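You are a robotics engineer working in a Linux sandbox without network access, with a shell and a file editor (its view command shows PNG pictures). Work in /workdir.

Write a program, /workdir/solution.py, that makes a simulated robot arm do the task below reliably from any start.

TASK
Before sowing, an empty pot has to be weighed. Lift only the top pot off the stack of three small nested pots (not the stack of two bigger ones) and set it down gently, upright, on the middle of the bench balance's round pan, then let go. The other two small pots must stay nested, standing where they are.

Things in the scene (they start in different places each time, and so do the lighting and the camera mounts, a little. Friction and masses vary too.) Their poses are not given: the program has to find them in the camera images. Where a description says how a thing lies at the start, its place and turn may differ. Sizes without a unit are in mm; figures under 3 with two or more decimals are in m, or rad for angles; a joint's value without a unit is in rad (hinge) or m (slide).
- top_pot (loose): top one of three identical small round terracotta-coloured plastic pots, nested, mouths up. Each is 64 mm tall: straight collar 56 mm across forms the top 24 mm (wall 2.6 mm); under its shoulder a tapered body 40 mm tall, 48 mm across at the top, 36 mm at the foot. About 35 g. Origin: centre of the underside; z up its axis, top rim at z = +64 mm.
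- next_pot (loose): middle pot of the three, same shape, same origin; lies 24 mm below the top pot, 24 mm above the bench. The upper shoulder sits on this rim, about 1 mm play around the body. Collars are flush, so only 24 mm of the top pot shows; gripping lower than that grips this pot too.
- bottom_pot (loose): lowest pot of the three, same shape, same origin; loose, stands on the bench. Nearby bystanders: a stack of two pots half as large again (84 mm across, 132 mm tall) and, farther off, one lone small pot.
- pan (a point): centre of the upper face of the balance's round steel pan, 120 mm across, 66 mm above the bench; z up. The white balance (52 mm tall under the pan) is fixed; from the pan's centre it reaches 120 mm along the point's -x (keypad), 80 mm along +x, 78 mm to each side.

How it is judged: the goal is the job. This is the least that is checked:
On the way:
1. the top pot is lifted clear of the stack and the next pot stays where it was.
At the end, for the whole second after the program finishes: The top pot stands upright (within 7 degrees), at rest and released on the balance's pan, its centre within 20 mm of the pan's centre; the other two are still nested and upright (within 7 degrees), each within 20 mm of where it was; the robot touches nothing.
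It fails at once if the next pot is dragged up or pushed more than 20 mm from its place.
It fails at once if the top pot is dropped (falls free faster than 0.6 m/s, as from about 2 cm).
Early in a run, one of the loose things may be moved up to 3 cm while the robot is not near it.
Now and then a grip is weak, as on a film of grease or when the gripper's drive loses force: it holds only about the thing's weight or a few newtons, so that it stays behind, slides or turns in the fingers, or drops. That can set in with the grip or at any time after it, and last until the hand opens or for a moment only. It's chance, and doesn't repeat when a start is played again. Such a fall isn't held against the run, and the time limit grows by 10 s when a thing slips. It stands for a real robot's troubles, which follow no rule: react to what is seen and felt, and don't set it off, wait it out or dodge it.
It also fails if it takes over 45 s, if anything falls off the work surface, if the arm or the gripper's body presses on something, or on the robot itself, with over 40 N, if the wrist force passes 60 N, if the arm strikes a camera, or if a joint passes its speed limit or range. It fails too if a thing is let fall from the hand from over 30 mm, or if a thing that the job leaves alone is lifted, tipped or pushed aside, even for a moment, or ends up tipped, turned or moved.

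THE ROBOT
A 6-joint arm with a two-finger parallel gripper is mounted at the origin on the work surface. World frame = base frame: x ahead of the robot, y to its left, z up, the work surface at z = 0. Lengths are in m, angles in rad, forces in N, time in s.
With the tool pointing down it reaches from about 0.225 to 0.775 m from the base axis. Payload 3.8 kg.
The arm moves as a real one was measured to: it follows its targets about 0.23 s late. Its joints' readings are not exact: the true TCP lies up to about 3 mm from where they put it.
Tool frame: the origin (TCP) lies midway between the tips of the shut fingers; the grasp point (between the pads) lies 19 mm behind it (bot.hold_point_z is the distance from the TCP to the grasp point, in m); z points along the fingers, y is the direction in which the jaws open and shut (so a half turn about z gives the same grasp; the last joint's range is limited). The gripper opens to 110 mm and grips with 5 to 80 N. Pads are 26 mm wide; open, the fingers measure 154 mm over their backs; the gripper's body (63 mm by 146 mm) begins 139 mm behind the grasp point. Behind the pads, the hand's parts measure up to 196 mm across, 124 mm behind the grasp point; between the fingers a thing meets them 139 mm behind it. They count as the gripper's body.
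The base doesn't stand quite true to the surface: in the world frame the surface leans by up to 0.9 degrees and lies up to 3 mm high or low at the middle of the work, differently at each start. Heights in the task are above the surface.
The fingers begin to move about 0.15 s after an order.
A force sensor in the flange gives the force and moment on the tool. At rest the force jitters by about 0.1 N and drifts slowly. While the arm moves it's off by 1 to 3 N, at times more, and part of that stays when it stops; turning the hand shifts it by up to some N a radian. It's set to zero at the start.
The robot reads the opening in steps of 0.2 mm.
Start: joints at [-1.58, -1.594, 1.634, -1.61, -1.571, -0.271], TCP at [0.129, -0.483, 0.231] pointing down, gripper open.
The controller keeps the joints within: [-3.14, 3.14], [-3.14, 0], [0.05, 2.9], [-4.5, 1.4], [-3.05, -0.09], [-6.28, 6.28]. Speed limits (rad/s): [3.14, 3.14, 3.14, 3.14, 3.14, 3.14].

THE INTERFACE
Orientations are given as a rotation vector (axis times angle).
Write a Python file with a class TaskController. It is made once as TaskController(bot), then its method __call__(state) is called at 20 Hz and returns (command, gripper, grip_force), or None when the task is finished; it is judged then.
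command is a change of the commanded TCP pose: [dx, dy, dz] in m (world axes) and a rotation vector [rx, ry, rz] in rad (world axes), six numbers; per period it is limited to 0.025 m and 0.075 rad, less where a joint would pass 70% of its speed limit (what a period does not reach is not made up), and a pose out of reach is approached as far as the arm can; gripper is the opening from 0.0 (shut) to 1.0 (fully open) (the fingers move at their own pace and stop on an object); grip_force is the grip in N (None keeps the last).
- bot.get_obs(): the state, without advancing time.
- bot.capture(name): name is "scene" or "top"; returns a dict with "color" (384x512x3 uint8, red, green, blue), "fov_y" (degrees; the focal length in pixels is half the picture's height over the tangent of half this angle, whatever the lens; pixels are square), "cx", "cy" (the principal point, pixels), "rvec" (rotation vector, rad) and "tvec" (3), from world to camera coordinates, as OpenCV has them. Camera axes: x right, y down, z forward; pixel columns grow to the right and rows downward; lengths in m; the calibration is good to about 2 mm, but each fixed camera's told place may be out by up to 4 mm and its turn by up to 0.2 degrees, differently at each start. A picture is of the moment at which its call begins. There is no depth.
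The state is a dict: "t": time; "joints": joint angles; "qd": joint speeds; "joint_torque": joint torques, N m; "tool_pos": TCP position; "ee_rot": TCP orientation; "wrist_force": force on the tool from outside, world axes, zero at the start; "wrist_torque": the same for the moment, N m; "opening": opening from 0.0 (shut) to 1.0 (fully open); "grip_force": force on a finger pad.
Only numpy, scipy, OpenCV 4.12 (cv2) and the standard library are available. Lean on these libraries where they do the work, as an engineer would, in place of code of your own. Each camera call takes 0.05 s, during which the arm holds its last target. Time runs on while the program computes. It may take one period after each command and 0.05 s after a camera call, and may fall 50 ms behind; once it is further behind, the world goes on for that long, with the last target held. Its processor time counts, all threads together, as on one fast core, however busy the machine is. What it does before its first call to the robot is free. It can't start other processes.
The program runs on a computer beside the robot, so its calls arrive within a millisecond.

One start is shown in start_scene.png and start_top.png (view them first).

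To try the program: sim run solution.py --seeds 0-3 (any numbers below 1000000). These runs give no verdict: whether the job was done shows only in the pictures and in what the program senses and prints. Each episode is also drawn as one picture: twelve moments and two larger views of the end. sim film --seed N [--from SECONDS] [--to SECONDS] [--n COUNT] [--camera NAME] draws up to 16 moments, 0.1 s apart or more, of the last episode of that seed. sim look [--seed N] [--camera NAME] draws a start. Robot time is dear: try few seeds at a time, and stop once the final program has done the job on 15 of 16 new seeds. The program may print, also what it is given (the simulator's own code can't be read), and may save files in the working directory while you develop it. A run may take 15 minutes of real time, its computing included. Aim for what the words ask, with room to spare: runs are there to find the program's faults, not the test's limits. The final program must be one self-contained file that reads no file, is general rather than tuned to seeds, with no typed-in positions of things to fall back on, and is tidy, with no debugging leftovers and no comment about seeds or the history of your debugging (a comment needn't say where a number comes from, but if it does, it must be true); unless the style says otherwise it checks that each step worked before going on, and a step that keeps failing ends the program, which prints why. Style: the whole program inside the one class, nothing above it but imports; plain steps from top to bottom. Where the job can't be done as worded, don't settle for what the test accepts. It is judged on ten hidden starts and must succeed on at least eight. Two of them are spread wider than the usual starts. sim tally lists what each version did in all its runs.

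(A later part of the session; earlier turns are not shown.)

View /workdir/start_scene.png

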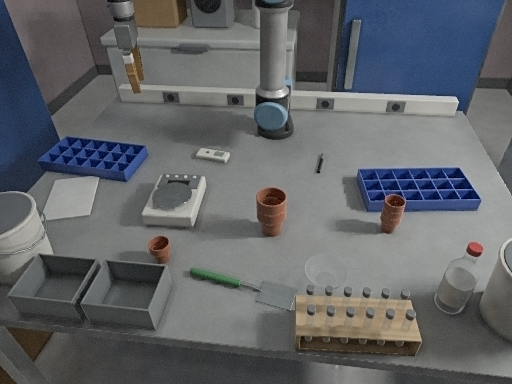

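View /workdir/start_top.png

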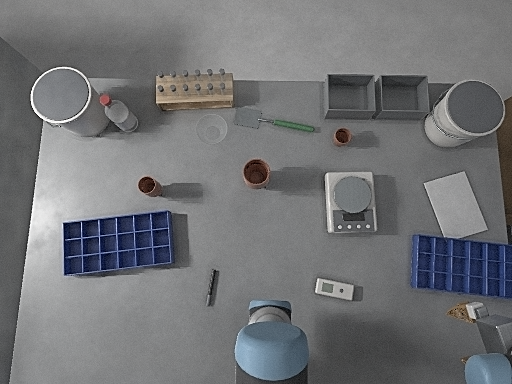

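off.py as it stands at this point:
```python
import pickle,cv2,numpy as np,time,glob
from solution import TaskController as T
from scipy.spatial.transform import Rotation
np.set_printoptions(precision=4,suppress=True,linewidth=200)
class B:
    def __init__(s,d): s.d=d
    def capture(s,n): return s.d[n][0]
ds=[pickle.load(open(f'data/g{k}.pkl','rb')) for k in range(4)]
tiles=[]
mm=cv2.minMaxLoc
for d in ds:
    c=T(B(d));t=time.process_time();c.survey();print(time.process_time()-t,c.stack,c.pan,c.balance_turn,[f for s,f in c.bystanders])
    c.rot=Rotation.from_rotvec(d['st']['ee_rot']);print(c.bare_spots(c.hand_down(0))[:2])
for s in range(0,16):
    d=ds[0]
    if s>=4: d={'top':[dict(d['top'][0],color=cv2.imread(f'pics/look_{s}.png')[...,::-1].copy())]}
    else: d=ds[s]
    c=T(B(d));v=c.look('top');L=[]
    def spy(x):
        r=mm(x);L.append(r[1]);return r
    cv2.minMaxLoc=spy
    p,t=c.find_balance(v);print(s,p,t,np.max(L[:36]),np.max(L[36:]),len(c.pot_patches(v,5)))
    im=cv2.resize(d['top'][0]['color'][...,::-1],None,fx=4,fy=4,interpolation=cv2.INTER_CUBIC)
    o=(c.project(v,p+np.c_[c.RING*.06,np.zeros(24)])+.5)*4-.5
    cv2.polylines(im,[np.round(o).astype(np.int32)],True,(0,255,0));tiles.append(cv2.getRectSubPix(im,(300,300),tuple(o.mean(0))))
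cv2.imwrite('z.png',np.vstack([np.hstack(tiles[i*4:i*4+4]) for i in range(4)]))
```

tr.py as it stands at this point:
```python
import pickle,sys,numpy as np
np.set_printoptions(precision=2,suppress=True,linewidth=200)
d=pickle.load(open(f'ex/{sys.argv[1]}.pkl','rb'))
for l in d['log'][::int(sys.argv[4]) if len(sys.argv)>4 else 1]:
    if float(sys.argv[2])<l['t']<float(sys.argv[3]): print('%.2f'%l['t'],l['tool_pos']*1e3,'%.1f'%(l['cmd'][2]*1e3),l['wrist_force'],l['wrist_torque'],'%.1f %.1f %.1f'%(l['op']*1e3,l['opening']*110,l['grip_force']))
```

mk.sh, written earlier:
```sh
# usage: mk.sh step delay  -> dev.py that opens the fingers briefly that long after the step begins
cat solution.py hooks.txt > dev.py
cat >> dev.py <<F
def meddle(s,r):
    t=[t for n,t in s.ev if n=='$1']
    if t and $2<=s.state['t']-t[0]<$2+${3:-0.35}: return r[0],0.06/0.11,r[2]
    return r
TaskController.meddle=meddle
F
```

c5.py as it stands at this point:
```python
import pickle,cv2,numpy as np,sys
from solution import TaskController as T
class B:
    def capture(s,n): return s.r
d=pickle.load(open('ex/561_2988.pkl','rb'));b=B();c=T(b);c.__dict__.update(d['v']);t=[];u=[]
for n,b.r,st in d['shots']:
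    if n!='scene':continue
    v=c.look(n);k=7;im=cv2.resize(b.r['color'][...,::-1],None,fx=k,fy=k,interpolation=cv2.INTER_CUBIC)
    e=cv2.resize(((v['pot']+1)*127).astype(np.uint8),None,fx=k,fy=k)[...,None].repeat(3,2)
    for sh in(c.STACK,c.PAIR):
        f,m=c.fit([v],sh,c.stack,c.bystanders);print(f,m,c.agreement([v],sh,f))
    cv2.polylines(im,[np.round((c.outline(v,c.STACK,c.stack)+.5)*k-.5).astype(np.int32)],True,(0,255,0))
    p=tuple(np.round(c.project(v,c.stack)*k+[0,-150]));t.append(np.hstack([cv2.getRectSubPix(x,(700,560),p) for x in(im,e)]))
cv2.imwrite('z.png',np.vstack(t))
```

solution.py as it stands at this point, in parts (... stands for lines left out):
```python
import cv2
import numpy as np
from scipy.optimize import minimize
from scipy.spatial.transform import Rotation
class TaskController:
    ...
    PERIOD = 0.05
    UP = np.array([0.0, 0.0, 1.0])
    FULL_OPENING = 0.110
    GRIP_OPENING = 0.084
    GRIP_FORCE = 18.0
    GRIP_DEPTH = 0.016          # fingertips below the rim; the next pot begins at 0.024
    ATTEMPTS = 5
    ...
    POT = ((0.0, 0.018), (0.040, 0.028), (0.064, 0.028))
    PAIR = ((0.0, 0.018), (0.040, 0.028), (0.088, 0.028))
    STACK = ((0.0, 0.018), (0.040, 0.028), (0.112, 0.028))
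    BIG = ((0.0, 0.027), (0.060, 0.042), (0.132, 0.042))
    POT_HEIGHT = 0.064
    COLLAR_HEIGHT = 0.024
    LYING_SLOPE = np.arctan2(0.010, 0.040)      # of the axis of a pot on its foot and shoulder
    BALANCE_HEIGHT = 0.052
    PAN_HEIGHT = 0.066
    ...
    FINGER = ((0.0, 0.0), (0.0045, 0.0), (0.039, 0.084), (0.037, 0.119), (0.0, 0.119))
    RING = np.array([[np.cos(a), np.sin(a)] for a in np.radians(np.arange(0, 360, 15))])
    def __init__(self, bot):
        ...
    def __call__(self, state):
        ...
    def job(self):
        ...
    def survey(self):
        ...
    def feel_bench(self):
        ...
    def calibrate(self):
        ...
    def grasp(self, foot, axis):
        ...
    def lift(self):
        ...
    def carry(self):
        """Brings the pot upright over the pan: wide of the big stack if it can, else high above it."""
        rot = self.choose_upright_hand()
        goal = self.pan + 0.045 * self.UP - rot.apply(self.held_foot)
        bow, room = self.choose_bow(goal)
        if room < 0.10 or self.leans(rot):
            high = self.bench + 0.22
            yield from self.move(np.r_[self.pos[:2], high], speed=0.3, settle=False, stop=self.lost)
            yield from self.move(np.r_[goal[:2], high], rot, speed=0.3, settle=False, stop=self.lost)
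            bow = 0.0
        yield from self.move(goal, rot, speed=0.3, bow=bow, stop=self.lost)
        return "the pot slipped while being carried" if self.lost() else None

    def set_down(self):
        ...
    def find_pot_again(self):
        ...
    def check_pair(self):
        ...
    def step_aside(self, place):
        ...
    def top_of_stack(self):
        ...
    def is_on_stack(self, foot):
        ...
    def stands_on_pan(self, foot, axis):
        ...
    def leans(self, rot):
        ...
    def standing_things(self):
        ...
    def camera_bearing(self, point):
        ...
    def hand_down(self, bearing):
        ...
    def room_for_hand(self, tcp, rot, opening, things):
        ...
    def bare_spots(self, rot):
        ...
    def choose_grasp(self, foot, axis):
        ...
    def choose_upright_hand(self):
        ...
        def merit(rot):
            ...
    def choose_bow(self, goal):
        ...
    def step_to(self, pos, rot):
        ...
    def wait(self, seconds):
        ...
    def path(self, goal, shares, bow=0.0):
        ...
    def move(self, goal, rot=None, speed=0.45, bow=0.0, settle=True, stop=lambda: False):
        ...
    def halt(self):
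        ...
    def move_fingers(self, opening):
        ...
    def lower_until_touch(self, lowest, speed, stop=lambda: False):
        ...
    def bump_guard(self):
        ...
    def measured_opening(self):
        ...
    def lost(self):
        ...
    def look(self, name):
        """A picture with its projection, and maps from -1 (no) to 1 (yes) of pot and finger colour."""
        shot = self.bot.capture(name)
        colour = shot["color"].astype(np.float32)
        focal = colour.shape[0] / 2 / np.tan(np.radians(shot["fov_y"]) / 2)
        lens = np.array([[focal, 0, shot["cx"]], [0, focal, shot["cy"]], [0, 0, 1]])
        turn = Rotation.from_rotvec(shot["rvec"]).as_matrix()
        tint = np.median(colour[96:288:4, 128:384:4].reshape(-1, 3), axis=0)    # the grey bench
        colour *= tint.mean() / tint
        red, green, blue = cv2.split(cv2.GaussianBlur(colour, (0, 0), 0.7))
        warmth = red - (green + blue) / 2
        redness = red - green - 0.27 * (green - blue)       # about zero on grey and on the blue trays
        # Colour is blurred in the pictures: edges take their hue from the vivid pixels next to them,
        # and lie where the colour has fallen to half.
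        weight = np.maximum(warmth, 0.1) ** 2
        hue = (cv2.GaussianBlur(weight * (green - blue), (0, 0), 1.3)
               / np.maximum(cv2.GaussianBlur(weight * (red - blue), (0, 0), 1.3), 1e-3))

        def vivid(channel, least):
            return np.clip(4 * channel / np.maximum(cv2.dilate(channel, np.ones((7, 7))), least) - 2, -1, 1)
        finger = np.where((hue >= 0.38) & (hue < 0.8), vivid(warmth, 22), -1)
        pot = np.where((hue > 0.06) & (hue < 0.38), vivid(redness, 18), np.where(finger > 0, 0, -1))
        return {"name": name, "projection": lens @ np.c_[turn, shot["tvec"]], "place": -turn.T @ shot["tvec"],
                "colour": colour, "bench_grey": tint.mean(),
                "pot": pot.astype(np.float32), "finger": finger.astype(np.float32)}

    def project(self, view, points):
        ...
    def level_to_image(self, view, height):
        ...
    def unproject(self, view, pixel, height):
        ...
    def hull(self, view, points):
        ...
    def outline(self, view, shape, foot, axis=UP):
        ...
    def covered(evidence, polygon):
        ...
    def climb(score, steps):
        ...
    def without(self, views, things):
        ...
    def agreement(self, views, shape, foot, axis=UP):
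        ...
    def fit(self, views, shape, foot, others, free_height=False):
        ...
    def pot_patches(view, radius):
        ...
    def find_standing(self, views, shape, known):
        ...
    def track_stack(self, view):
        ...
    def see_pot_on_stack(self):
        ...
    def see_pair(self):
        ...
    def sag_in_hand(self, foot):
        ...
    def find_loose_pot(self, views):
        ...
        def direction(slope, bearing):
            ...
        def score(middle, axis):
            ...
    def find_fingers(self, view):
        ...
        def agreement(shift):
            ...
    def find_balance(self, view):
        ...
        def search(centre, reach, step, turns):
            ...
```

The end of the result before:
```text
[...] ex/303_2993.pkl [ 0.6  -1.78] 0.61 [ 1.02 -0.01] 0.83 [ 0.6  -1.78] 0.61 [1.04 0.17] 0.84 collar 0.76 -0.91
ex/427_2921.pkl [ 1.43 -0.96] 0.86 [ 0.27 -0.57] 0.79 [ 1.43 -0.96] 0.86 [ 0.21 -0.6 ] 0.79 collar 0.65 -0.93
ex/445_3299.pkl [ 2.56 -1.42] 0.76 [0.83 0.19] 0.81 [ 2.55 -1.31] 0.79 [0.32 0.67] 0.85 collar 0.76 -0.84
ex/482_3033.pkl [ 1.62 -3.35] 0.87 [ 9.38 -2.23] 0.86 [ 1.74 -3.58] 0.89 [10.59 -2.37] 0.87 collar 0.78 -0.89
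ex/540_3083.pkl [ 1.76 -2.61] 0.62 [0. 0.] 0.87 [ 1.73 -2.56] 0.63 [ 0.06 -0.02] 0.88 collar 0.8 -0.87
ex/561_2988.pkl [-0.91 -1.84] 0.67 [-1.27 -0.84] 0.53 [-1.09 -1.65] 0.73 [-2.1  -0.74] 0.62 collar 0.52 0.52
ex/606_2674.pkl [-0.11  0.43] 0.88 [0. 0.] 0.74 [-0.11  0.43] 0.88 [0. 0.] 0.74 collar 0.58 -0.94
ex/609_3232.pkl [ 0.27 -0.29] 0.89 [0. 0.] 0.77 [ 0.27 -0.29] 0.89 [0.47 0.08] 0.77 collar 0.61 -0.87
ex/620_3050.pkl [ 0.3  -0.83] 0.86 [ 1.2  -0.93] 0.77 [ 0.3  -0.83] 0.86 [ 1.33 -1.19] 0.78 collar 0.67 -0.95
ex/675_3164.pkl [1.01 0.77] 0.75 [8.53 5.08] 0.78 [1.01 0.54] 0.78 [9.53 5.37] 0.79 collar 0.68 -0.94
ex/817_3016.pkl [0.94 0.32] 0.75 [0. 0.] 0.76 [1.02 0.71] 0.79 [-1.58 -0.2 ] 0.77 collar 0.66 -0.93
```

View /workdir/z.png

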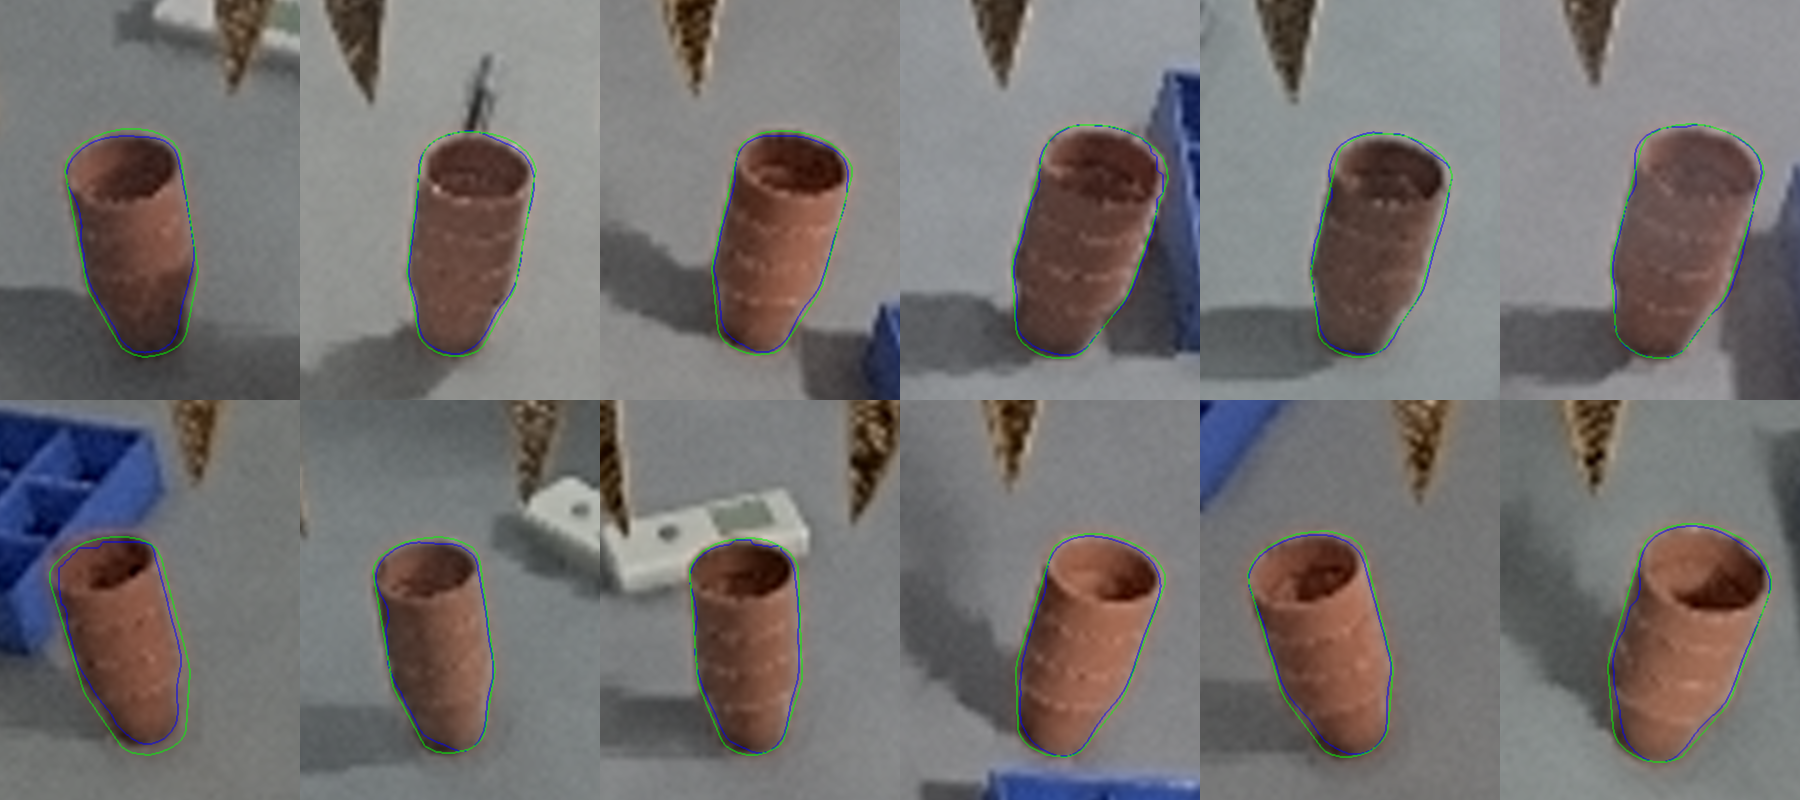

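```bash
cd /workdir; cat > c5.py <<'E'
import pickle,cv2,numpy as np,sys
from solution import TaskController as T
np.set_printoptions(precision=2,suppress=True,linewidth=200)
class B:
    def capture(s,n): return s.r
d=pickle.load(open('ex/561_2988.pkl','rb'));b=B();c=T(b);c.__dict__.update(d['v']);b.r=d['shots'][0][1];print(c.shift)
v=c.look('scene');k=14;col=v['colour'];f,m=c.fit([v],c.STACK,c.stack,[]);t=[]
R,G,Bl=cv2.split(col)
for e in(cv2.cvtColor(col,cv2.COLOR_RGB2GRAY)*2-80,(R-G-.27*(G-Bl))*3+60,(v['pot']+1)*127):
    im=cv2.resize(np.clip(e,0,255).astype(np.uint8),None,fx=k,fy=k,interpolation=cv2.INTER_CUBIC)[...,None].repeat(3,2).copy()
    cv2.polylines(im,[np.round((c.outline(v,c.STACK,f)+.5)*k-.5).astype(np.int32)],True,(0,255,0))
    t.append(cv2.getRectSubPix(im,(560,700),tuple(np.round(c.project(v,f+[0,0,.06])*k))))
cv2.imwrite('z.png',np.hstack(t))
x,y=c.project(v,f+[0,0,.112]).astype(int);print(col[y-12:y,x-3].round())
E
python3 c5.py
```

View /workdir/z.png

```text
{'scene': array([-0.91, -1.84]), 'top': array([4.11, 5.02])}
[[ 13.  31.  89.]
 [ 50.  69. 130.]
 [ 70.  90. 154.]
 [ 69.  88. 152.]
 [ 68.  83. 144.]
 [ 76.  83. 136.]
 [ 88.  83. 123.]
 [104.  85. 109.]
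 [101.  70.  80.]
 [101.  62.  59.]
 [110.  67.  58.]
 [103.  59.  47.]]
```

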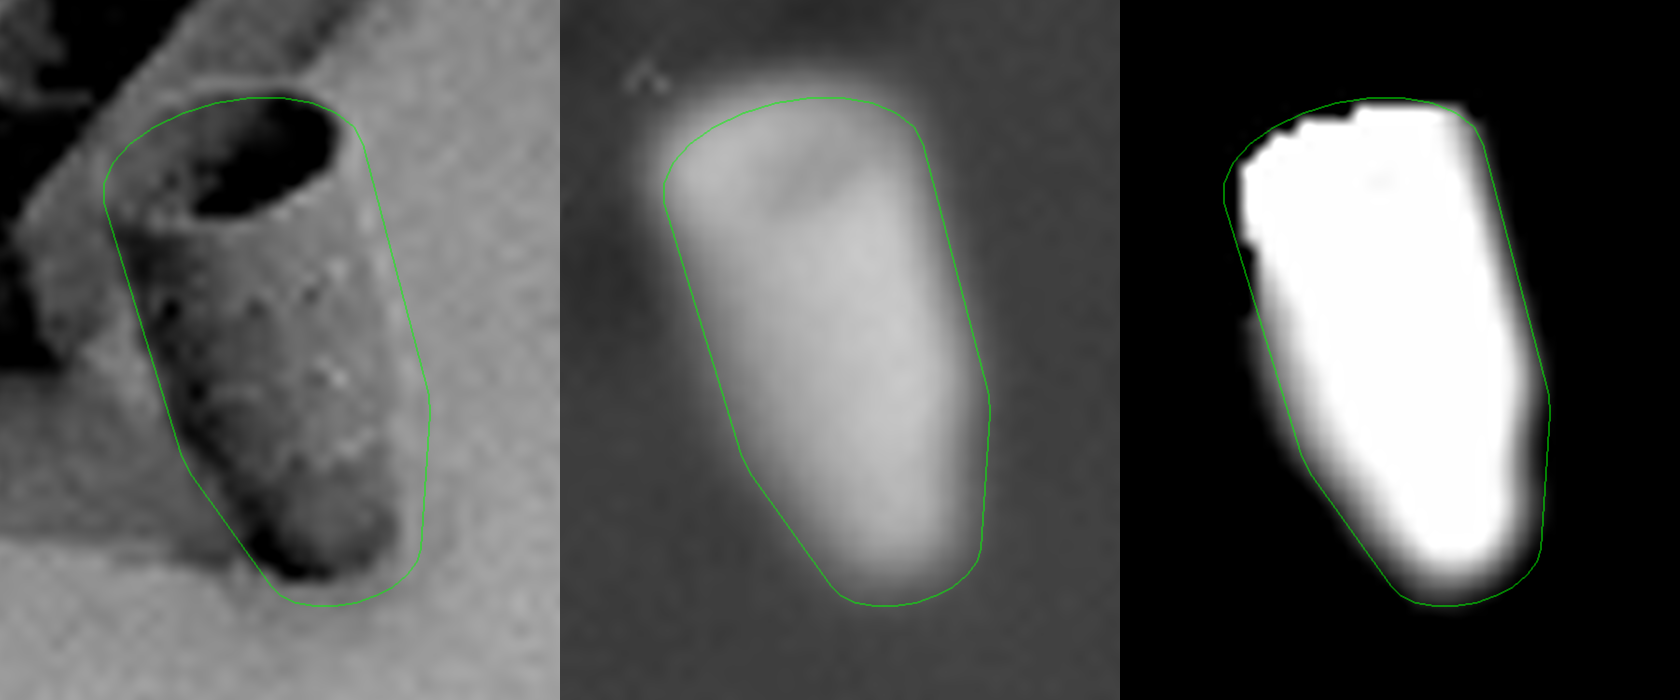

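```bash
cd /workdir; sed -i 's/np.where((hue > 0.06) & (hue < 0.38), vivid(redness/np.where(hue < 0.38, vivid(redness/; s/(0, 0), 1.3)/(0, 0), 1.6)/' solution.py; python3 c6.py; python3 off.py | cut -c1-150 | head -8;  sh mk.sh set_down 0.0; sim run dev.py --seeds 11 | tee o.txt; python3 c6.py >/dev/null
```

View /workdir/z.png

```text
ex/253_2770.pkl [ 0.03 -1.66] 0.9 [-0.07 -0.2 ] 0.68 [ 0.03 -1.66] 0.9 [0. 0.] 0.71 collar 0.57 -0.98
ex/303_2993.pkl [ 0.6  -1.78] 0.61 [ 1.02 -0.01] 0.83 [ 0.6  -1.78] 0.61 [1.04 0.17] 0.84 collar 0.76 -0.91
ex/427_2921.pkl [ 1.43 -0.96] 0.86 [ 0.27 -0.57] 0.79 [ 1.43 -0.96] 0.86 [ 0.21 -0.6 ] 0.79 collar 0.65 -0.93
ex/445_3299.pkl [ 2.56 -1.42] 0.76 [0.83 0.19] 0.81 [ 2.62 -1.38] 0.79 [0.03 1.36] 0.87 collar 0.81 -0.86
ex/482_3033.pkl [ 1.62 -3.35] 0.87 [ 9.38 -2.23] 0.86 [ 1.74 -3.58] 0.89 [10.59 -2.37] 0.87 collar 0.78 -0.89
ex/540_3083.pkl [ 1.76 -2.61] 0.62 [0. 0.] 0.87 [ 1.73 -2.56] 0.63 [ 0.06 -0.02] 0.88 collar 0.8 -0.87
ex/561_2988.pkl [-0.91 -1.84] 0.67 [-1.27 -0.84] 0.53 [-1.09 -1.65] 0.73 [-9.06 -5.6 ] 0.73 collar 0.64 0.64
ex/606_2674.pkl [-0.11  0.43] 0.88 [0. 0.] 0.74 [-0.11  0.43] 0.88 [0. 0.] 0.74 collar 0.58 -0.94
ex/609_3232.pkl [ 0.27 -0.29] 0.89 [0. 0.] 0.77 [ 0.27 -0.29] 0.89 [1.34 0.45] 0.77 collar 0.63 -0.84
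ex/620_3050.pkl [ 0.3  -0.83] 0.86 [ 1.2  -0.93] 0.77 [ 0.3  -0.83] 0.86 [ 1.33 -1.19] 0.78 collar 0.67 -0.95
ex/675_3164.pkl [1.01 0.77] 0.75 [8.53 5.08] 0.78 [1.01 0.54] 0.78 [9.53 5.37] 0.79 collar 0.68 -0.94
ex/817_3016.pkl [0.94 0.32] 0.75 [0. 0.] 0.76 [1.02 0.71] 0.79 [-1.58 -0.2 ] 0.77 collar 0.66 -0.93
0.11587349399999991 [ 0.574  -0.3267  0.    ] [0.513 0.305 0.066] 6.09119908946021 [array([ 0.5386, -0.0094,  0.    ]), array([ 0.7537, -0.1808,  0.  
[array([ 0.4557, -0.3066,  0.    ]), array([ 0.456 , -0.3483,  0.    ])]
0.11203312500000018 [ 0.4378 -0.0814  0.    ] [ 0.488 -0.31   0.066] 0.03490658503988659 [array([0.518 , 0.2822, 0.    ]), array([ 0.7284, -0.2193,  0
[array([ 0.3198, -0.0595,  0.    ]), array([ 0.3086, -0.0052,  0.    ])]
0.11012549299999996 [0.6187 0.0886 0.    ] [ 0.53  -0.253  0.066] 0.03490658503988659 [array([0.5718, 0.2369, 0.    ]), array([ 0.7347, -0.201 ,  0.  
[array([ 0.5186, -0.0231,  0.    ]), array([ 0.5629, -0.0506,  0.    ])]
0.12276851199999994 [0.453  0.3153 0.    ] [ 0.546 -0.307  0.066] 6.03883921190038 [array([0.5521, 0.0551, 0.    ]), array([ 0.6928, -0.2936,  0.    ]
[array([0.337 , 0.2846, 0.    ]), array([0.3666, 0.1927, 0.    ])]
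seed 11: ran (20.0 s, 0.05 s of it while the program computed)
  peaks (forces smoothed over 0.04 s; joint_speed as a share of its limit): {'wrist_N': 12.15, 'joint_speed': 0.59}
  printed:
    5.2 lower_until_touch -0.0008664858200203643 
    5.8 feel_bench None -0.0008664858200203643
        find_fingers (array([-1.1845, -1.6417]), np.float64(0.7209683712534042)) 
        track_stack True [ 0.4527 -0.3887 -0.0009]
    7.0 calibrate None ({'scene': array([-1.1845, -1.6417]), 'top': array([2.1407, 2.109 ])}, array([ 0.4527, -0.3887, -0.0009]), array([0.5172, 0.034 , 0.0651]))
        track_stack True [ 0.4527 -0.3885 -0.0009]
    10.1 grasp None (0.053038914027149324, 17.9458033372066)
    11.7 lift None 
        choose_bow (np.float64(0.0), 0.15) 
    14.2 carry None 
        sag_in_hand 0.0 
    15.0 lower_until_touch None 
    15.0 set_down the pot slipped while being set down 
    At 15.0 s the pot slipped while being set down.
        find_loose_pot (array([ 0.6867, -0.0101,  0.0634]), array([-0., -0., -1.])) 
        find_loose_pot (array([ 0.6866, -0.01  ,  0.0636]), array([-0., -0., -1.])) 
    18.6 find_pot_again (array([ 0.6866, -0.01  ,  0.0636]), array([-0., -0., -1.])) 
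    Giving up: the pot has landed upside down.
    log 561_2988
    weak ('14.5-14.8 s', 2, np.float64(0.0))
    joints [-1.58 -1.84  1.53 -2.17 -1.57 -0.27] [ 0.61 -1.22  1.82 -1.5  -1.57  2.82]
seed 11 drawn, picture: /workdir/pics/film_23_11.png
1 run
```

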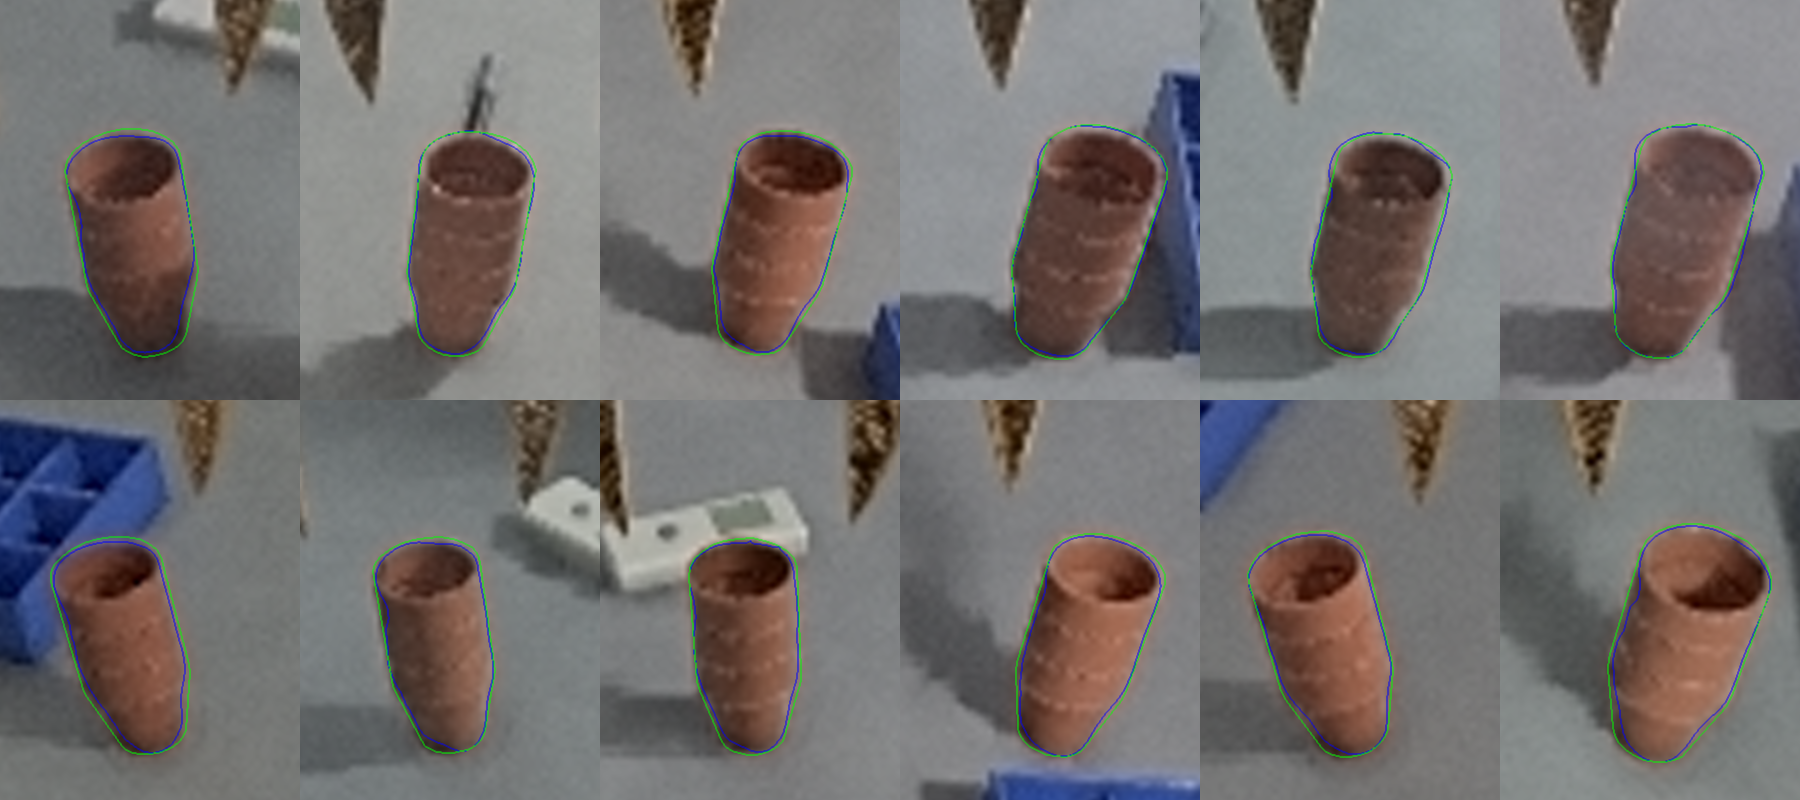

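```bash
cd /workdir; sim film --seed 11 --from 14.3 --to 17 --n 16
```

View /workdir/pics/film_23_11.png

```text
picture: /workdir/pics/part_2_11.png
```

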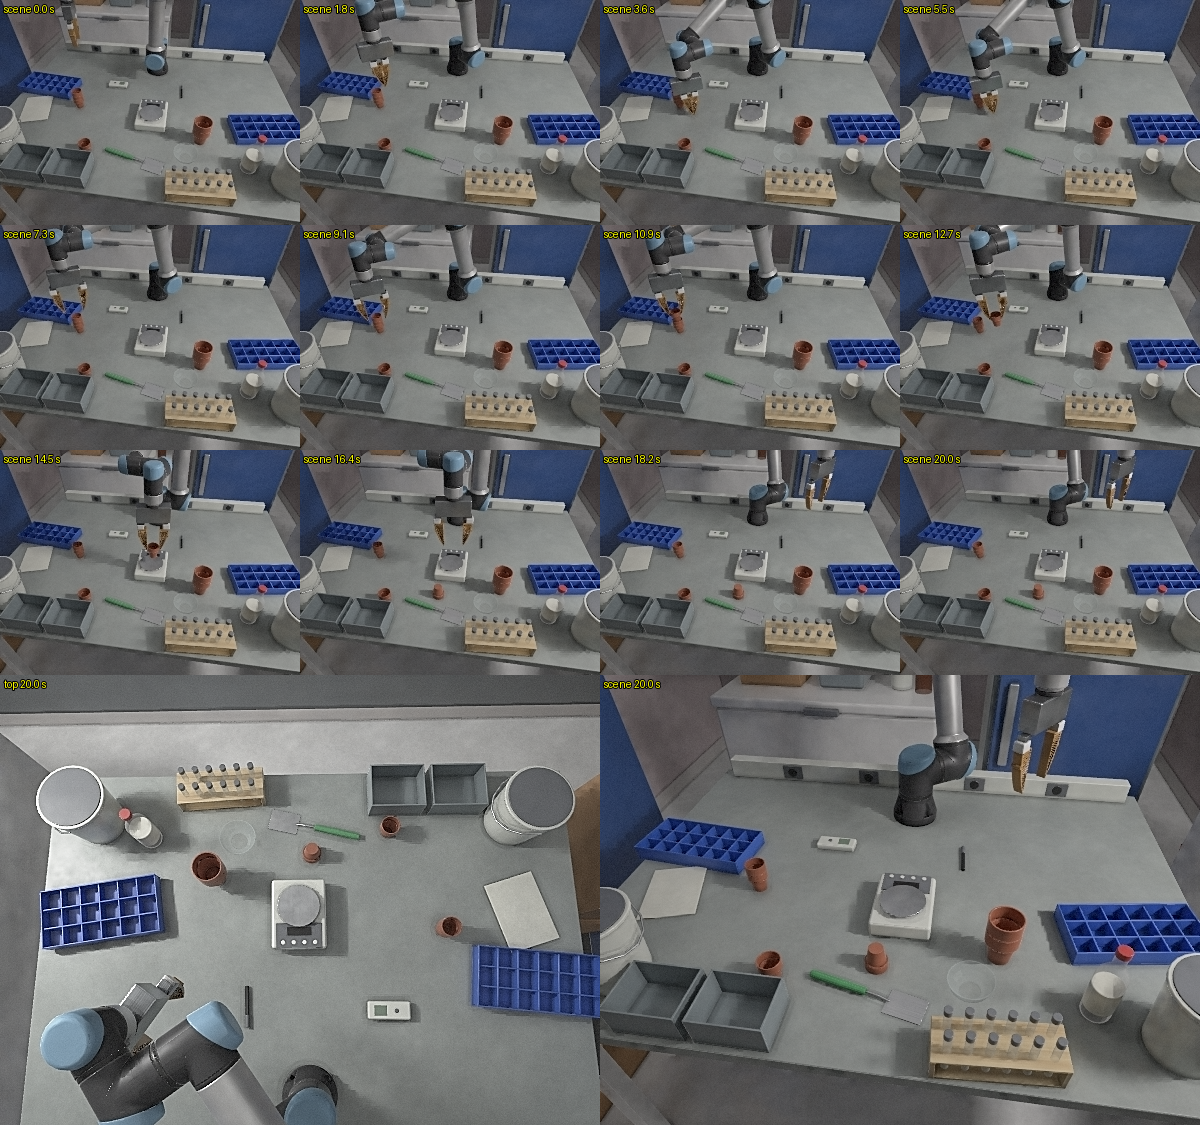

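```bash
cd /workdir; sed -i 's/goal = self.pan + 0.045/goal = self.pan + 0.035/' solution.py; cat solution.py hooks.txt > dev.py; sim run dev.py --seeds 100-107 > o.txt; grep -E "^seed.*ran|peaks|calibrate|At |Giving|Done|weak|sag|fit" o.txt; python3 meas.py $(awk '$1=="log"{print $2}' o.txt)
```

View /workdir/z.png

```text
seed 100: ran (20.26 s, 0.11 s of it while the program computed)
  peaks (forces smoothed over 0.04 s; joint_speed as a share of its limit): {'wrist_N': 13.53, 'joint_speed': 0.28}
    8.2 calibrate None ({'scene': array([ 1.5652, -0.9362]), 'top': array([1.0394, 0.8478])}, array([ 0.6016,  0.1684, -0.0003]), array([0.598 , 0.0054, 0.0657]))
        sag_in_hand 0.0 
        fit 0.064 [ 1.439  -1.1084  0.    ] 0.81
        fit 0.088 [0. 0. 0.] 0.82
    Done: the pot stands on the pan.
    weak []
seed 101: ran (23.85 s, 0.05 s of it while the program computed)
  peaks (forces smoothed over 0.04 s; joint_speed as a share of its limit): {'wrist_N': 13.5, 'joint_speed': 0.29}
    8.8 calibrate None ({'scene': array([ 1.4354, -1.1671]), 'top': array([-1.5254,  1.4314])}, array([ 0.4734,  0.3716, -0.0051]), array([ 0.579 , -0.3055,  0.0609]))
        sag_in_hand 0.001 
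        fit 0.064 [ 2.7992 -3.4192  0.    ] 0.75
        fit 0.088 [0.3509 0.053  0.    ] 0.84
    Done: the pot stands on the pan.
    weak []
seed 102: ran (24.61 s, 0.06 s of it while the program computed)
  peaks (forces smoothed over 0.04 s; joint_speed as a share of its limit): {'wrist_N': 18.19, 'joint_speed': 0.29}
    7.6 calibrate None ({'scene': array([ 0.3373, -1.1346]), 'top': array([-1.6076, -1.7084])}, array([ 0.5275,  0.0696, -0.002 ]), array([ 0.4945, -0.2874,  0.064 ]))
        sag_in_hand 0.002 
        fit 0.064 [-5.1239 -2.8512  0.    ] 0.79
        fit 0.088 [-1.0062  0.833   0.    ] 0.81
    Done: the pot stands on the pan.
    weak []
seed 103: ran (27.6 s, 0.05 s of it while the program computed)
  peaks (forces smoothed over 0.04 s; joint_speed as a share of its limit): {'wrist_N': 16.69, 'joint_speed': 0.29}
    8.9 calibrate None ({'scene': array([-0.9419, -1.2379]), 'top': array([-3.5398,  1.4526])}, array([ 0.4748,  0.4053, -0.0032]), array([ 0.5904, -0.0256,  0.0628]))
    At 11.9 s the fingers did not close firmly on the collar.
        sag_in_hand 0.002 
        fit 0.064 [2.2    0.6382 0.    ] 0.74
        fit 0.088 [-0.3023  0.5261  0.    ] 0.81
    Done: the pot stands on the pan.
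    weak ('11.9-17.4 s', 12, np.float64(2.76))
seed 104: ran (20.4 s, 0.05 s of it while the program computed)
  peaks (forces smoothed over 0.04 s; joint_speed as a share of its limit): {'wrist_N': 12.32, 'joint_speed': 0.55}
    7.2 calibrate None ({'scene': array([0.5884, 0.3614]), 'top': array([-1.1371,  0.4805])}, array([ 0.5988, -0.3851, -0.0032]), array([0.5371, 0.0134, 0.0628]))
        sag_in_hand 0.0 
        fit 0.064 [0.8932 1.8309 0.    ] 0.74
        fit 0.088 [0. 0. 0.] 0.78
    Done: the pot stands on the pan.
    weak []
seed 105: ran (19.65 s)
  peaks (forces smoothed over 0.04 s; joint_speed as a share of its limit): {'wrist_N': 16.21, 'joint_speed': 0.29}
    7.1 calibrate None ({'scene': array([-0.4609, -2.7539]), 'top': array([-2.0026, -1.7681])}, array([0.5245, 0.0371, 0.0033]), array([0.5416, 0.2785, 0.0693]))
        sag_in_hand 0.0 
        fit 0.064 [-2.1997  2.2717  0.    ] 0.82
        fit 0.088 [-1.3065  0.76    0.    ] 0.81
    Done: the pot stands on the pan.
    weak []
seed 106: ran (21.81 s, 0.06 s of it while the program computed)
  peaks (forces smoothed over 0.04 s; joint_speed as a share of its limit): {'wrist_N': 14.29, 'joint_speed': 0.29}
    8.5 calibrate None ({'scene': array([ 0.3132, -1.529 ]), 'top': array([ 0.2682, -0.0942])}, array([0.4815, 0.2785, 0.0009]), array([ 0.5965, -0.0231,  0.0669]))
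        sag_in_hand 0.0 
        fit 0.064 [1.3899 0.4604 0.    ] 0.76
        fit 0.088 [-0.2216  1.0131  0.    ] 0.79
    Done: the pot stands on the pan.
    weak []
seed 107: ran (23.4 s, 0.1 s of it while the program computed)
  peaks (forces smoothed over 0.04 s; joint_speed as a share of its limit): {'wrist_N': 13.95, 'joint_speed': 0.29}
    8.7 calibrate None ({'scene': array([ 0.604, -0.283]), 'top': array([0.3408, 1.8443])}, array([ 0.4998,  0.327 , -0.0009]), array([ 0.5514, -0.2954,  0.0651]))
        sag_in_hand 0.0 
        fit 0.064 [ 3.0359 -3.0185  0.    ] 0.79
        fit 0.088 [-0.2003 -0.0108  0.    ] 0.78
    Done: the pot stands on the pan.
    weak []
206_2647 pot-pan mm [-2.1  2.5] match 0.80 pan seen-assumed [ 3. -3.] t 18.9 top shift [1.  0.8]
691_2738 pot-pan mm [ 1.1 -3.1] match 0.76 pan seen-assumed [-4. -3.] t 22.4 top shift [-1.5  1.4]
239_2927 pot-pan mm [-4.   1.7] match 0.78 pan seen-assumed [12.  1.] t 23.2 top shift [-1.6 -1.7]
394_2925 pot-pan mm [-1.5  0.4] match 0.74 pan seen-assumed [1. 0.] t 26.2 top shift [-3.5  1.5]
572_3178 pot-pan mm [-3.2  1.3] match 0.75 pan seen-assumed [0. 0.] t 19.0 top shift [-1.1  0.5]
753_2728 pot-pan mm [-6.1  1.3] match 0.82 pan seen-assumed [4. 1.] t 18.2 top shift [-2.  -1.8]
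550_3146 pot-pan mm [-5.3  1.6] match 0.75 pan seen-assumed [ 9. -1.] t 20.4 top shift [ 0.3 -0.1]
570_3138 pot-pan mm [-1.  -1.1] match 0.78 pan seen-assumed [ 0. -4.] t 22.0 top shift [0.3 1.8]
```

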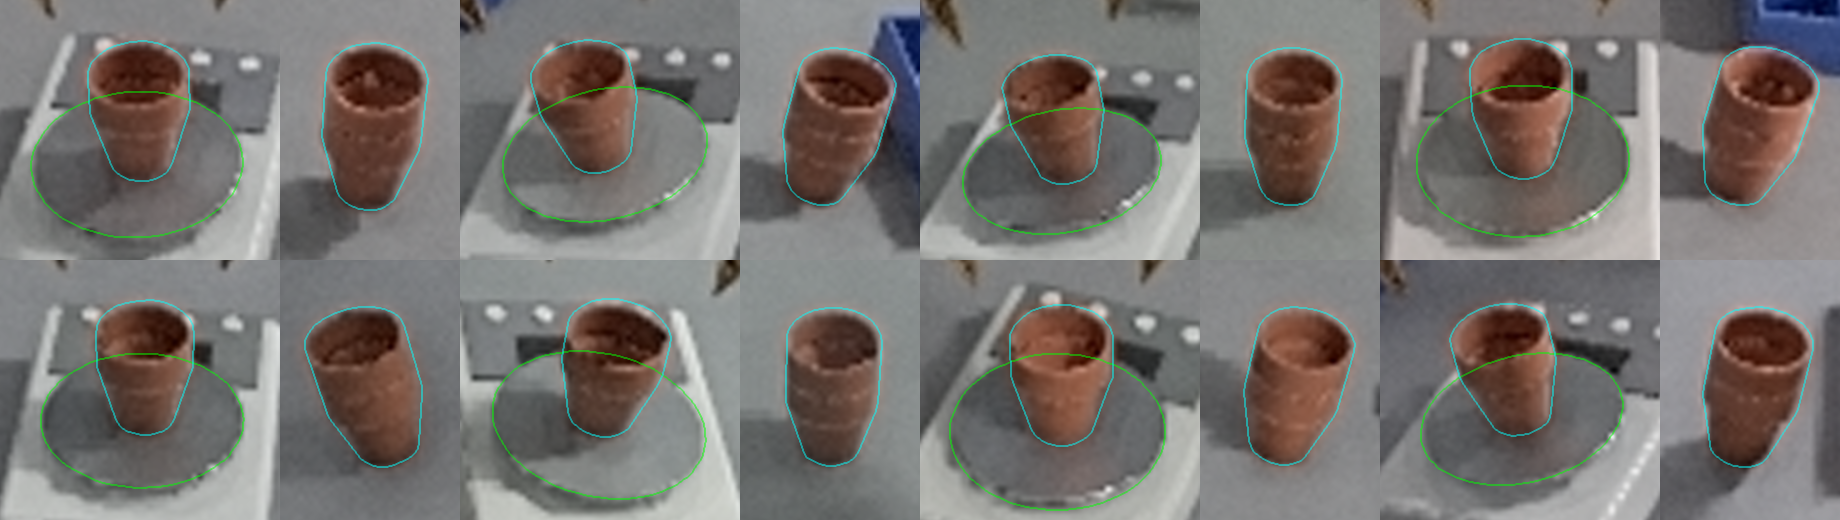

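```bash
cd /workdir; awk '/^seed 102: /,/^seed 104: /' o.txt; python3 tr.py 394_2925 11.4 12.6 2; python3 tr.py 394_2925 16.2 18 2; cat > c7.py <<'E'
import pickle,cv2,numpy as np,sys,glob
from solution import TaskController as T
np.set_printoptions(precision=1,suppress=True,linewidth=200)
class B:
    def capture(s,n): return s.d[n]
mm=cv2.minMaxLoc
for f in sorted(glob.glob('ex/*_*.pkl')):
    d=pickle.load(open(f,'rb'))
    if not d['v']['bench']: continue
    b=B();b.d={n:r for n,r,_ in d['shots'][:2]};c=T(b);L=[]
    def spy(x): L.append(x.copy());return mm(x)
    cv2.minMaxLoc=spy;c.survey();cv2.minMaxLoc=mm
    M=np.max(L[:36],0);_,best,_,p=mm(M);cv2.circle(M,p,6,0,-1)
    v0=c.first_views[0];b.d={'scene':d['shots'][2][1]};v=c.look('scene')
    print(f,'bal %.2f/%.2f'%(best,M.max()),'moved',[((c.fit([v],s,p,[])[0]-c.fit([v0],s,p,[])[0])[:2]*1e3) for s,p in [(c.STACK,c.stack)]+c.bystanders],'big dist %.0f'%(1e3*np.linalg.norm(c.stack-c.bystanders[0][1])),[round(c.fit(c.first_views,s,p,[])[1],2) for s,p in [(c.STACK,c.stack)]+c.bystanders])
E
python3 c7.py
```

```text
seed 102: ran (24.61 s, 0.06 s of it while the program computed)
  peaks (forces smoothed over 0.04 s; joint_speed as a share of its limit): {'wrist_N': 18.19, 'joint_speed': 0.29}
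  printed:
    5.7 lower_until_touch -0.002037991347983402 
    6.4 feel_bench None -0.002037991347983402
        find_fingers (array([ 0.3373, -1.1346]), np.float64(0.8880090955535952)) 
        track_stack True [ 0.5275  0.0696 -0.002 ]
    7.6 calibrate None ({'scene': array([ 0.3373, -1.1346]), 'top': array([-1.6076, -1.7084])}, array([ 0.5275,  0.0696, -0.002 ]), array([ 0.4945, -0.2874,  0.064 ]))
        track_stack True [ 0.5282  0.0695 -0.002 ]
    10.6 grasp None (0.05237592760180995, 17.439835323602892)
    12.2 lift None 
        choose_bow (np.float64(0.0), 0.15) 
    14.5 carry None 
        sag_in_hand 0.002 
    21.2 lower_until_touch 0.10091849903833863 
        fit 0.064 [-5.1239 -2.8512  0.    ] 0.79
    23.2 set_down None 
        fit 0.088 [-1.0062  0.833   0.    ] 0.81
    Done: the pot stands on the pan.
    log 239_2927
    weak []
    joints [-1.58 -1.77  1.59 -2.26 -1.57 -1.17] [-0.12 -1.36  2.26 -1.61 -1.57 -0.14]
seed 103: ran (27.6 s, 0.05 s of it while the program computed)
  peaks (forces smoothed over 0.04 s; joint_speed as a share of its limit): {'wrist_N': 16.69, 'joint_speed': 0.29}
  printed:
    7.0 lower_until_touch -0.0032361560466287534 
    7.7 feel_bench None -0.0032361560466287534
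        find_fingers (array([-0.9419, -1.2379]), np.float64(0.6526365351319974)) 
        track_stack True [ 0.4748  0.4053 -0.0032]
    8.9 calibrate None ({'scene': array([-0.9419, -1.2379]), 'top': array([-3.5398,  1.4526])}, array([ 0.4748,  0.4053, -0.0032]), array([ 0.5904, -0.0256,  0.0628]))
        track_stack True [ 0.4748  0.4053 -0.0032]
    11.9 grasp the fingers did not close firmly on the collar (0.055911855203619916, 1.012404514476657)
    At 11.9 s the fingers did not close firmly on the collar.
        see_pot_on_stack True 
    13.8 find_pot_again (array([0.4748, 0.4053, 0.0448]), array([0., 0., 1.])) 
        track_stack True [ 0.4758  0.4054 -0.0032]
    17.1 grasp None (0.054806877828054296, 3.319223426078679)
    18.7 lift None 
        choose_bow (np.float64(0.0), 0.15) 
    21.4 carry None 
        sag_in_hand 0.002 
    24.1 lower_until_touch 0.11468386869855259 
        fit 0.064 [2.2    0.6382 0.    ] 0.74
    26.2 set_down None 
        fit 0.088 [-0.3023  0.5261  0.    ] 0.81
    Done: the pot stands on the pan.
    log 394_2925
    weak ('11.9-17.4 s', 12, np.float64(2.76))
    joints [-1.58 -1.66  1.44 -2.26 -1.57 -0.46] [ 0.5  -1.23  2.15 -1.61 -1.57  0.81]
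seed 104: ran (20.4 s, 0.05 s of it while the program computed)
11.45 [474.8  405.3   92.77] 92.8 [-0.82  1.7   0.32] [0.06 0.01 0.02] 55.7 68.5 0.0
11.55 [474.8  405.31  92.77] 92.8 [-0.83  1.63  0.33] [0.06 0.02 0.02] 50.0 62.8 0.0
11.65 [474.8  405.29  92.76] 92.8 [-0.9   1.23  0.47] [-0.05  0.05  0.03] 0.0 57.2 0.1
11.75 [474.8  405.29  92.77] 92.8 [-0.82  1.4   0.45] [-0.02  0.04  0.02] 0.0 53.7 18.0
11.85 [474.81 405.29  92.78] 92.8 [-0.88  1.34  0.52] [-0.03  0.03  0.03] 0.0 53.7 18.0
11.95 [474.8  405.29  92.77] 92.8 [-0.76  1.38  0.21] [0.   0.03 0.02] 67.9 55.9 1.0
12.05 [474.8  405.29  92.76] 92.8 [-0.99  1.47  0.16] [0.   0.03 0.03] 67.9 56.1 0.7
12.15 [474.8  405.3   92.76] 92.8 [-0.78  1.49  0.23] [0.05 0.01 0.03] 67.9 62.8 0.0
12.25 [474.81 405.3   92.77] 94.8 [-0.93  1.47  0.15] [0.04 0.02 0.02] 67.9 67.2 0.0
12.35 [474.76 405.28  92.85] 108.7 [-1.05  1.56  0.22] [0.06 0.02 0.03] 67.9 67.8 0.0
12.45 [474.64 405.22  95.31] 129.8 [ 0.12  2.24 -0.72] [ 0.05 -0.01  0.  ] 67.9 67.8 0.0
12.55 [474.67 405.23 104.05] 150.8 [-0.53  1.77 -1.47] [0.03 0.01 0.02] 67.9 67.8 0.0
16.25 [475.83 405.44  92.92] 92.8 [-0.61  1.86  0.25] [ 0.05 -0.    0.01] 75.5 84.0 0.0
16.35 [475.83 405.44  92.83] 92.8 [-0.42  1.46  0.38] [ 0.05 -0.    0.01] 69.8 82.2 0.0
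16.45 [475.83 405.45  92.79] 92.8 [-0.56  1.4   0.24] [ 0.06 -0.01  0.01] 64.2 76.9 0.0
16.55 [475.83 405.45  92.77] 92.8 [-0.59  1.52  0.33] [0.05 0.01 0.01] 58.5 71.4 0.0
16.65 [475.84 405.45  92.77] 92.8 [-0.62  1.42  0.22] [0.06 0.01 0.02] 52.8 65.6 0.0
16.75 [475.84 405.45  92.77] 92.8 [-0.52  1.49  0.34] [0.06 0.   0.01] 0.0 60.1 0.0
16.85 [475.84 405.43  92.78] 92.8 [-1.    1.17  0.73] [-0.02  0.04  0.01] 0.0 54.4 5.3
16.95 [475.84 405.42  92.77] 92.8 [-0.72  1.35  0.6 ] [-0.03  0.03  0.02] 0.0 52.4 18.0
17.05 [475.84 405.42  92.77] 92.8 [-0.8   1.25  0.22] [0.01 0.02 0.02] 0.0 53.3 9.7
17.15 [475.83 405.42  92.75] 93.9 [-0.85  1.4   0.3 ] [0.   0.02 0.02] 0.0 55.0 2.8
17.25 [475.81 405.41  92.85] 97.0 [-0.62  1.26 -0.27] [-0.01  0.01  0.01] 0.0 55.0 2.8
17.35 [475.78 405.4   93.66] 101.8 [-0.33  1.5  -0.38] [ 0.02 -0.    0.01] 0.0 55.0 2.8
17.45 [475.77 405.4   95.8 ] 107.9 [-0.53  1.71 -1.14] [0.02 0.01 0.01] 0.0 54.8 2.8
17.55 [475.78 405.42  99.42] 114.9 [-0.92  1.99 -0.94] [0.05 0.02 0.02] 0.0 51.9 18.0
17.65 [475.8  405.43 104.4 ] 122.4 [-0.77  2.   -0.95] [0.05 0.01 0.03] 0.0 51.9 18.0
17.75 [475.83 405.45 110.49] 130.1 [-0.13  1.74 -0.9 ] [ 0.05 -0.02 -0.  ] 0.0 51.9 18.0
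17.85 [475.87 405.46 117.36] 137.7 [-0.91  1.88 -1.35] [ 0.03 -0.01  0.01] 0.0 51.9 18.0
17.95 [475.89 405.48 124.67] 144.6 [-0.16  2.09 -0.79] [0.05 0.   0.  ] 0.0 51.9 18.0
ex/206_2647.pkl bal 0.61/0.58 moved [array([0.2, 0.1]), array([0., 0.]), array([ 0. , -0.4])] big dist 455 [np.float64(0.78), np.float64(0.83), np.float64(0.71)]
ex/239_2927.pkl bal 0.71/0.58 moved [array([0.1, 0. ]), array([0., 0.]), array([-0.8, -0.3])] big dist 241 [np.float64(0.79), np.float64(0.83), np.float64(0.52)]
ex/253_2770.pkl bal 0.57/0.55 moved [array([-0.4,  0.1]), array([-0.1, -0. ]), array([-0. , -0.1])] big dist 168 [np.float64(0.74), np.float64(0.83), np.float64(0.57)]
ex/303_2993.pkl bal 0.66/0.55 moved [array([-0.3,  0. ]), array([0. , 0.2]), array([-0.4, -0.4])] big dist 519 [np.float64(0.84), np.float64(0.87), np.float64(0.8)]
ex/394_2925.pkl bal 0.64/0.55 moved [array([ 0.5, -0.1]), array([-0.1, -0.4]), array([-0. ,  0.1])] big dist 707 [np.float64(0.73), np.float64(0.8), np.float64(0.71)]
ex/427_2921.pkl bal 0.71/0.56 moved [array([ 1. , -0.3]), array([0.5, 0.1]), array([0.1, 0.5])] big dist 354 [np.float64(0.8), np.float64(0.85), np.float64(0.76)]
ex/445_3299.pkl bal 0.68/0.56 moved [array([ 0. , -0.1]), array([-0.7, -0.3]), array([0.3, 0.1])] big dist 383 [np.float64(0.85), np.float64(0.87), np.float64(0.77)]
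ex/482_3033.pkl bal 0.66/0.55 moved [array([0.1, 0.2]), array([ 0.1, -0.6]), array([ 0.1, -0.1])] big dist 278 [np.float64(0.69), np.float64(0.77), np.float64(0.62)]
ex/540_3083.pkl bal 0.60/0.57 moved [array([-0.2, -0. ]), array([ 0.7, -0.8]), array([-0.1,  0.2])] big dist 354 [np.float64(0.83), np.float64(0.88), np.float64(0.79)]
ex/550_3146.pkl bal 0.61/0.56 moved [array([0. , 0.1]), array([0.2, 0.3]), array([0.1, 0.3])] big dist 627 [np.float64(0.77), np.float64(0.85), np.float64(0.76)]
ex/561_2988.pkl bal 0.66/0.55 moved [array([-0.2,  0. ]), array([0.2, 0. ]), array([1.2, 0.2])] big dist 689 [np.float64(0.77), np.float64(0.86), np.float64(0.61)]
ex/570_3138.pkl bal 0.64/0.56 moved [array([-0.6,  0.3]), array([0., 0.]), array([ 0.1, -0.2])] big dist 354 [np.float64(0.82), np.float64(0.88), np.float64(0.8)]
ex/572_3178.pkl bal 0.68/0.56 moved [array([0., 0.]), array([0.1, 0.2]), array([-0.1,  0.2])] big dist 697 [np.float64(0.77), np.float64(0.86), np.float64(0.75)]
ex/606_2674.pkl bal 0.60/0.55 moved [array([-0., -0.]), array([0., 0.]), array([ 0., -0.])] big dist 564 [np.float64(0.79), np.float64(0.88), np.float64(0.78)]
ex/609_3232.pkl bal 0.65/0.55 moved [array([0.3, 0.1]), array([0.1, 0. ]), array([-0.3, -0.5])] big dist 372 [np.float64(0.8), np.float64(0.87), np.float64(0.78)]
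ex/620_3050.pkl bal 0.61/0.56 moved [array([ 0.1, -0.3]), array([0.4, 0. ]), array([0.1, 0. ])] big dist 709 [np.float64(0.77), np.float64(0.85), np.float64(0.77)]
ex/675_3164.pkl bal 0.63/0.56 moved [array([0.6, 0.2]), array([0.1, 0.1]), array([-0.2,  0.4])] big dist 319 [np.float64(0.76), np.float64(0.86), np.float64(0.76)]
ex/691_2738.pkl bal 0.67/0.56 moved [array([0. , 0.2]), array([-0.3, -0.8]), array([0.6, 0.3])] big dist 344 [np.float64(0.82), np.float64(0.86), np.float64(0.81)]
ex/753_2728.pkl bal 0.58/0.57 moved [array([0.4, 0.5]), array([0.2, 0.1]), array([0. , 0.3])] big dist 323 [np.float64(0.64), np.float64(0.76), np.float64(0.59)]
ex/817_3016.pkl bal 0.71/0.53 moved [array([ 0.3, -0.1]), array([-0.9, -0.1]), array([-0. , -0.1])] big dist 345 [np.float64(0.79), np.float64(0.85), np.float64(0.78)]
```

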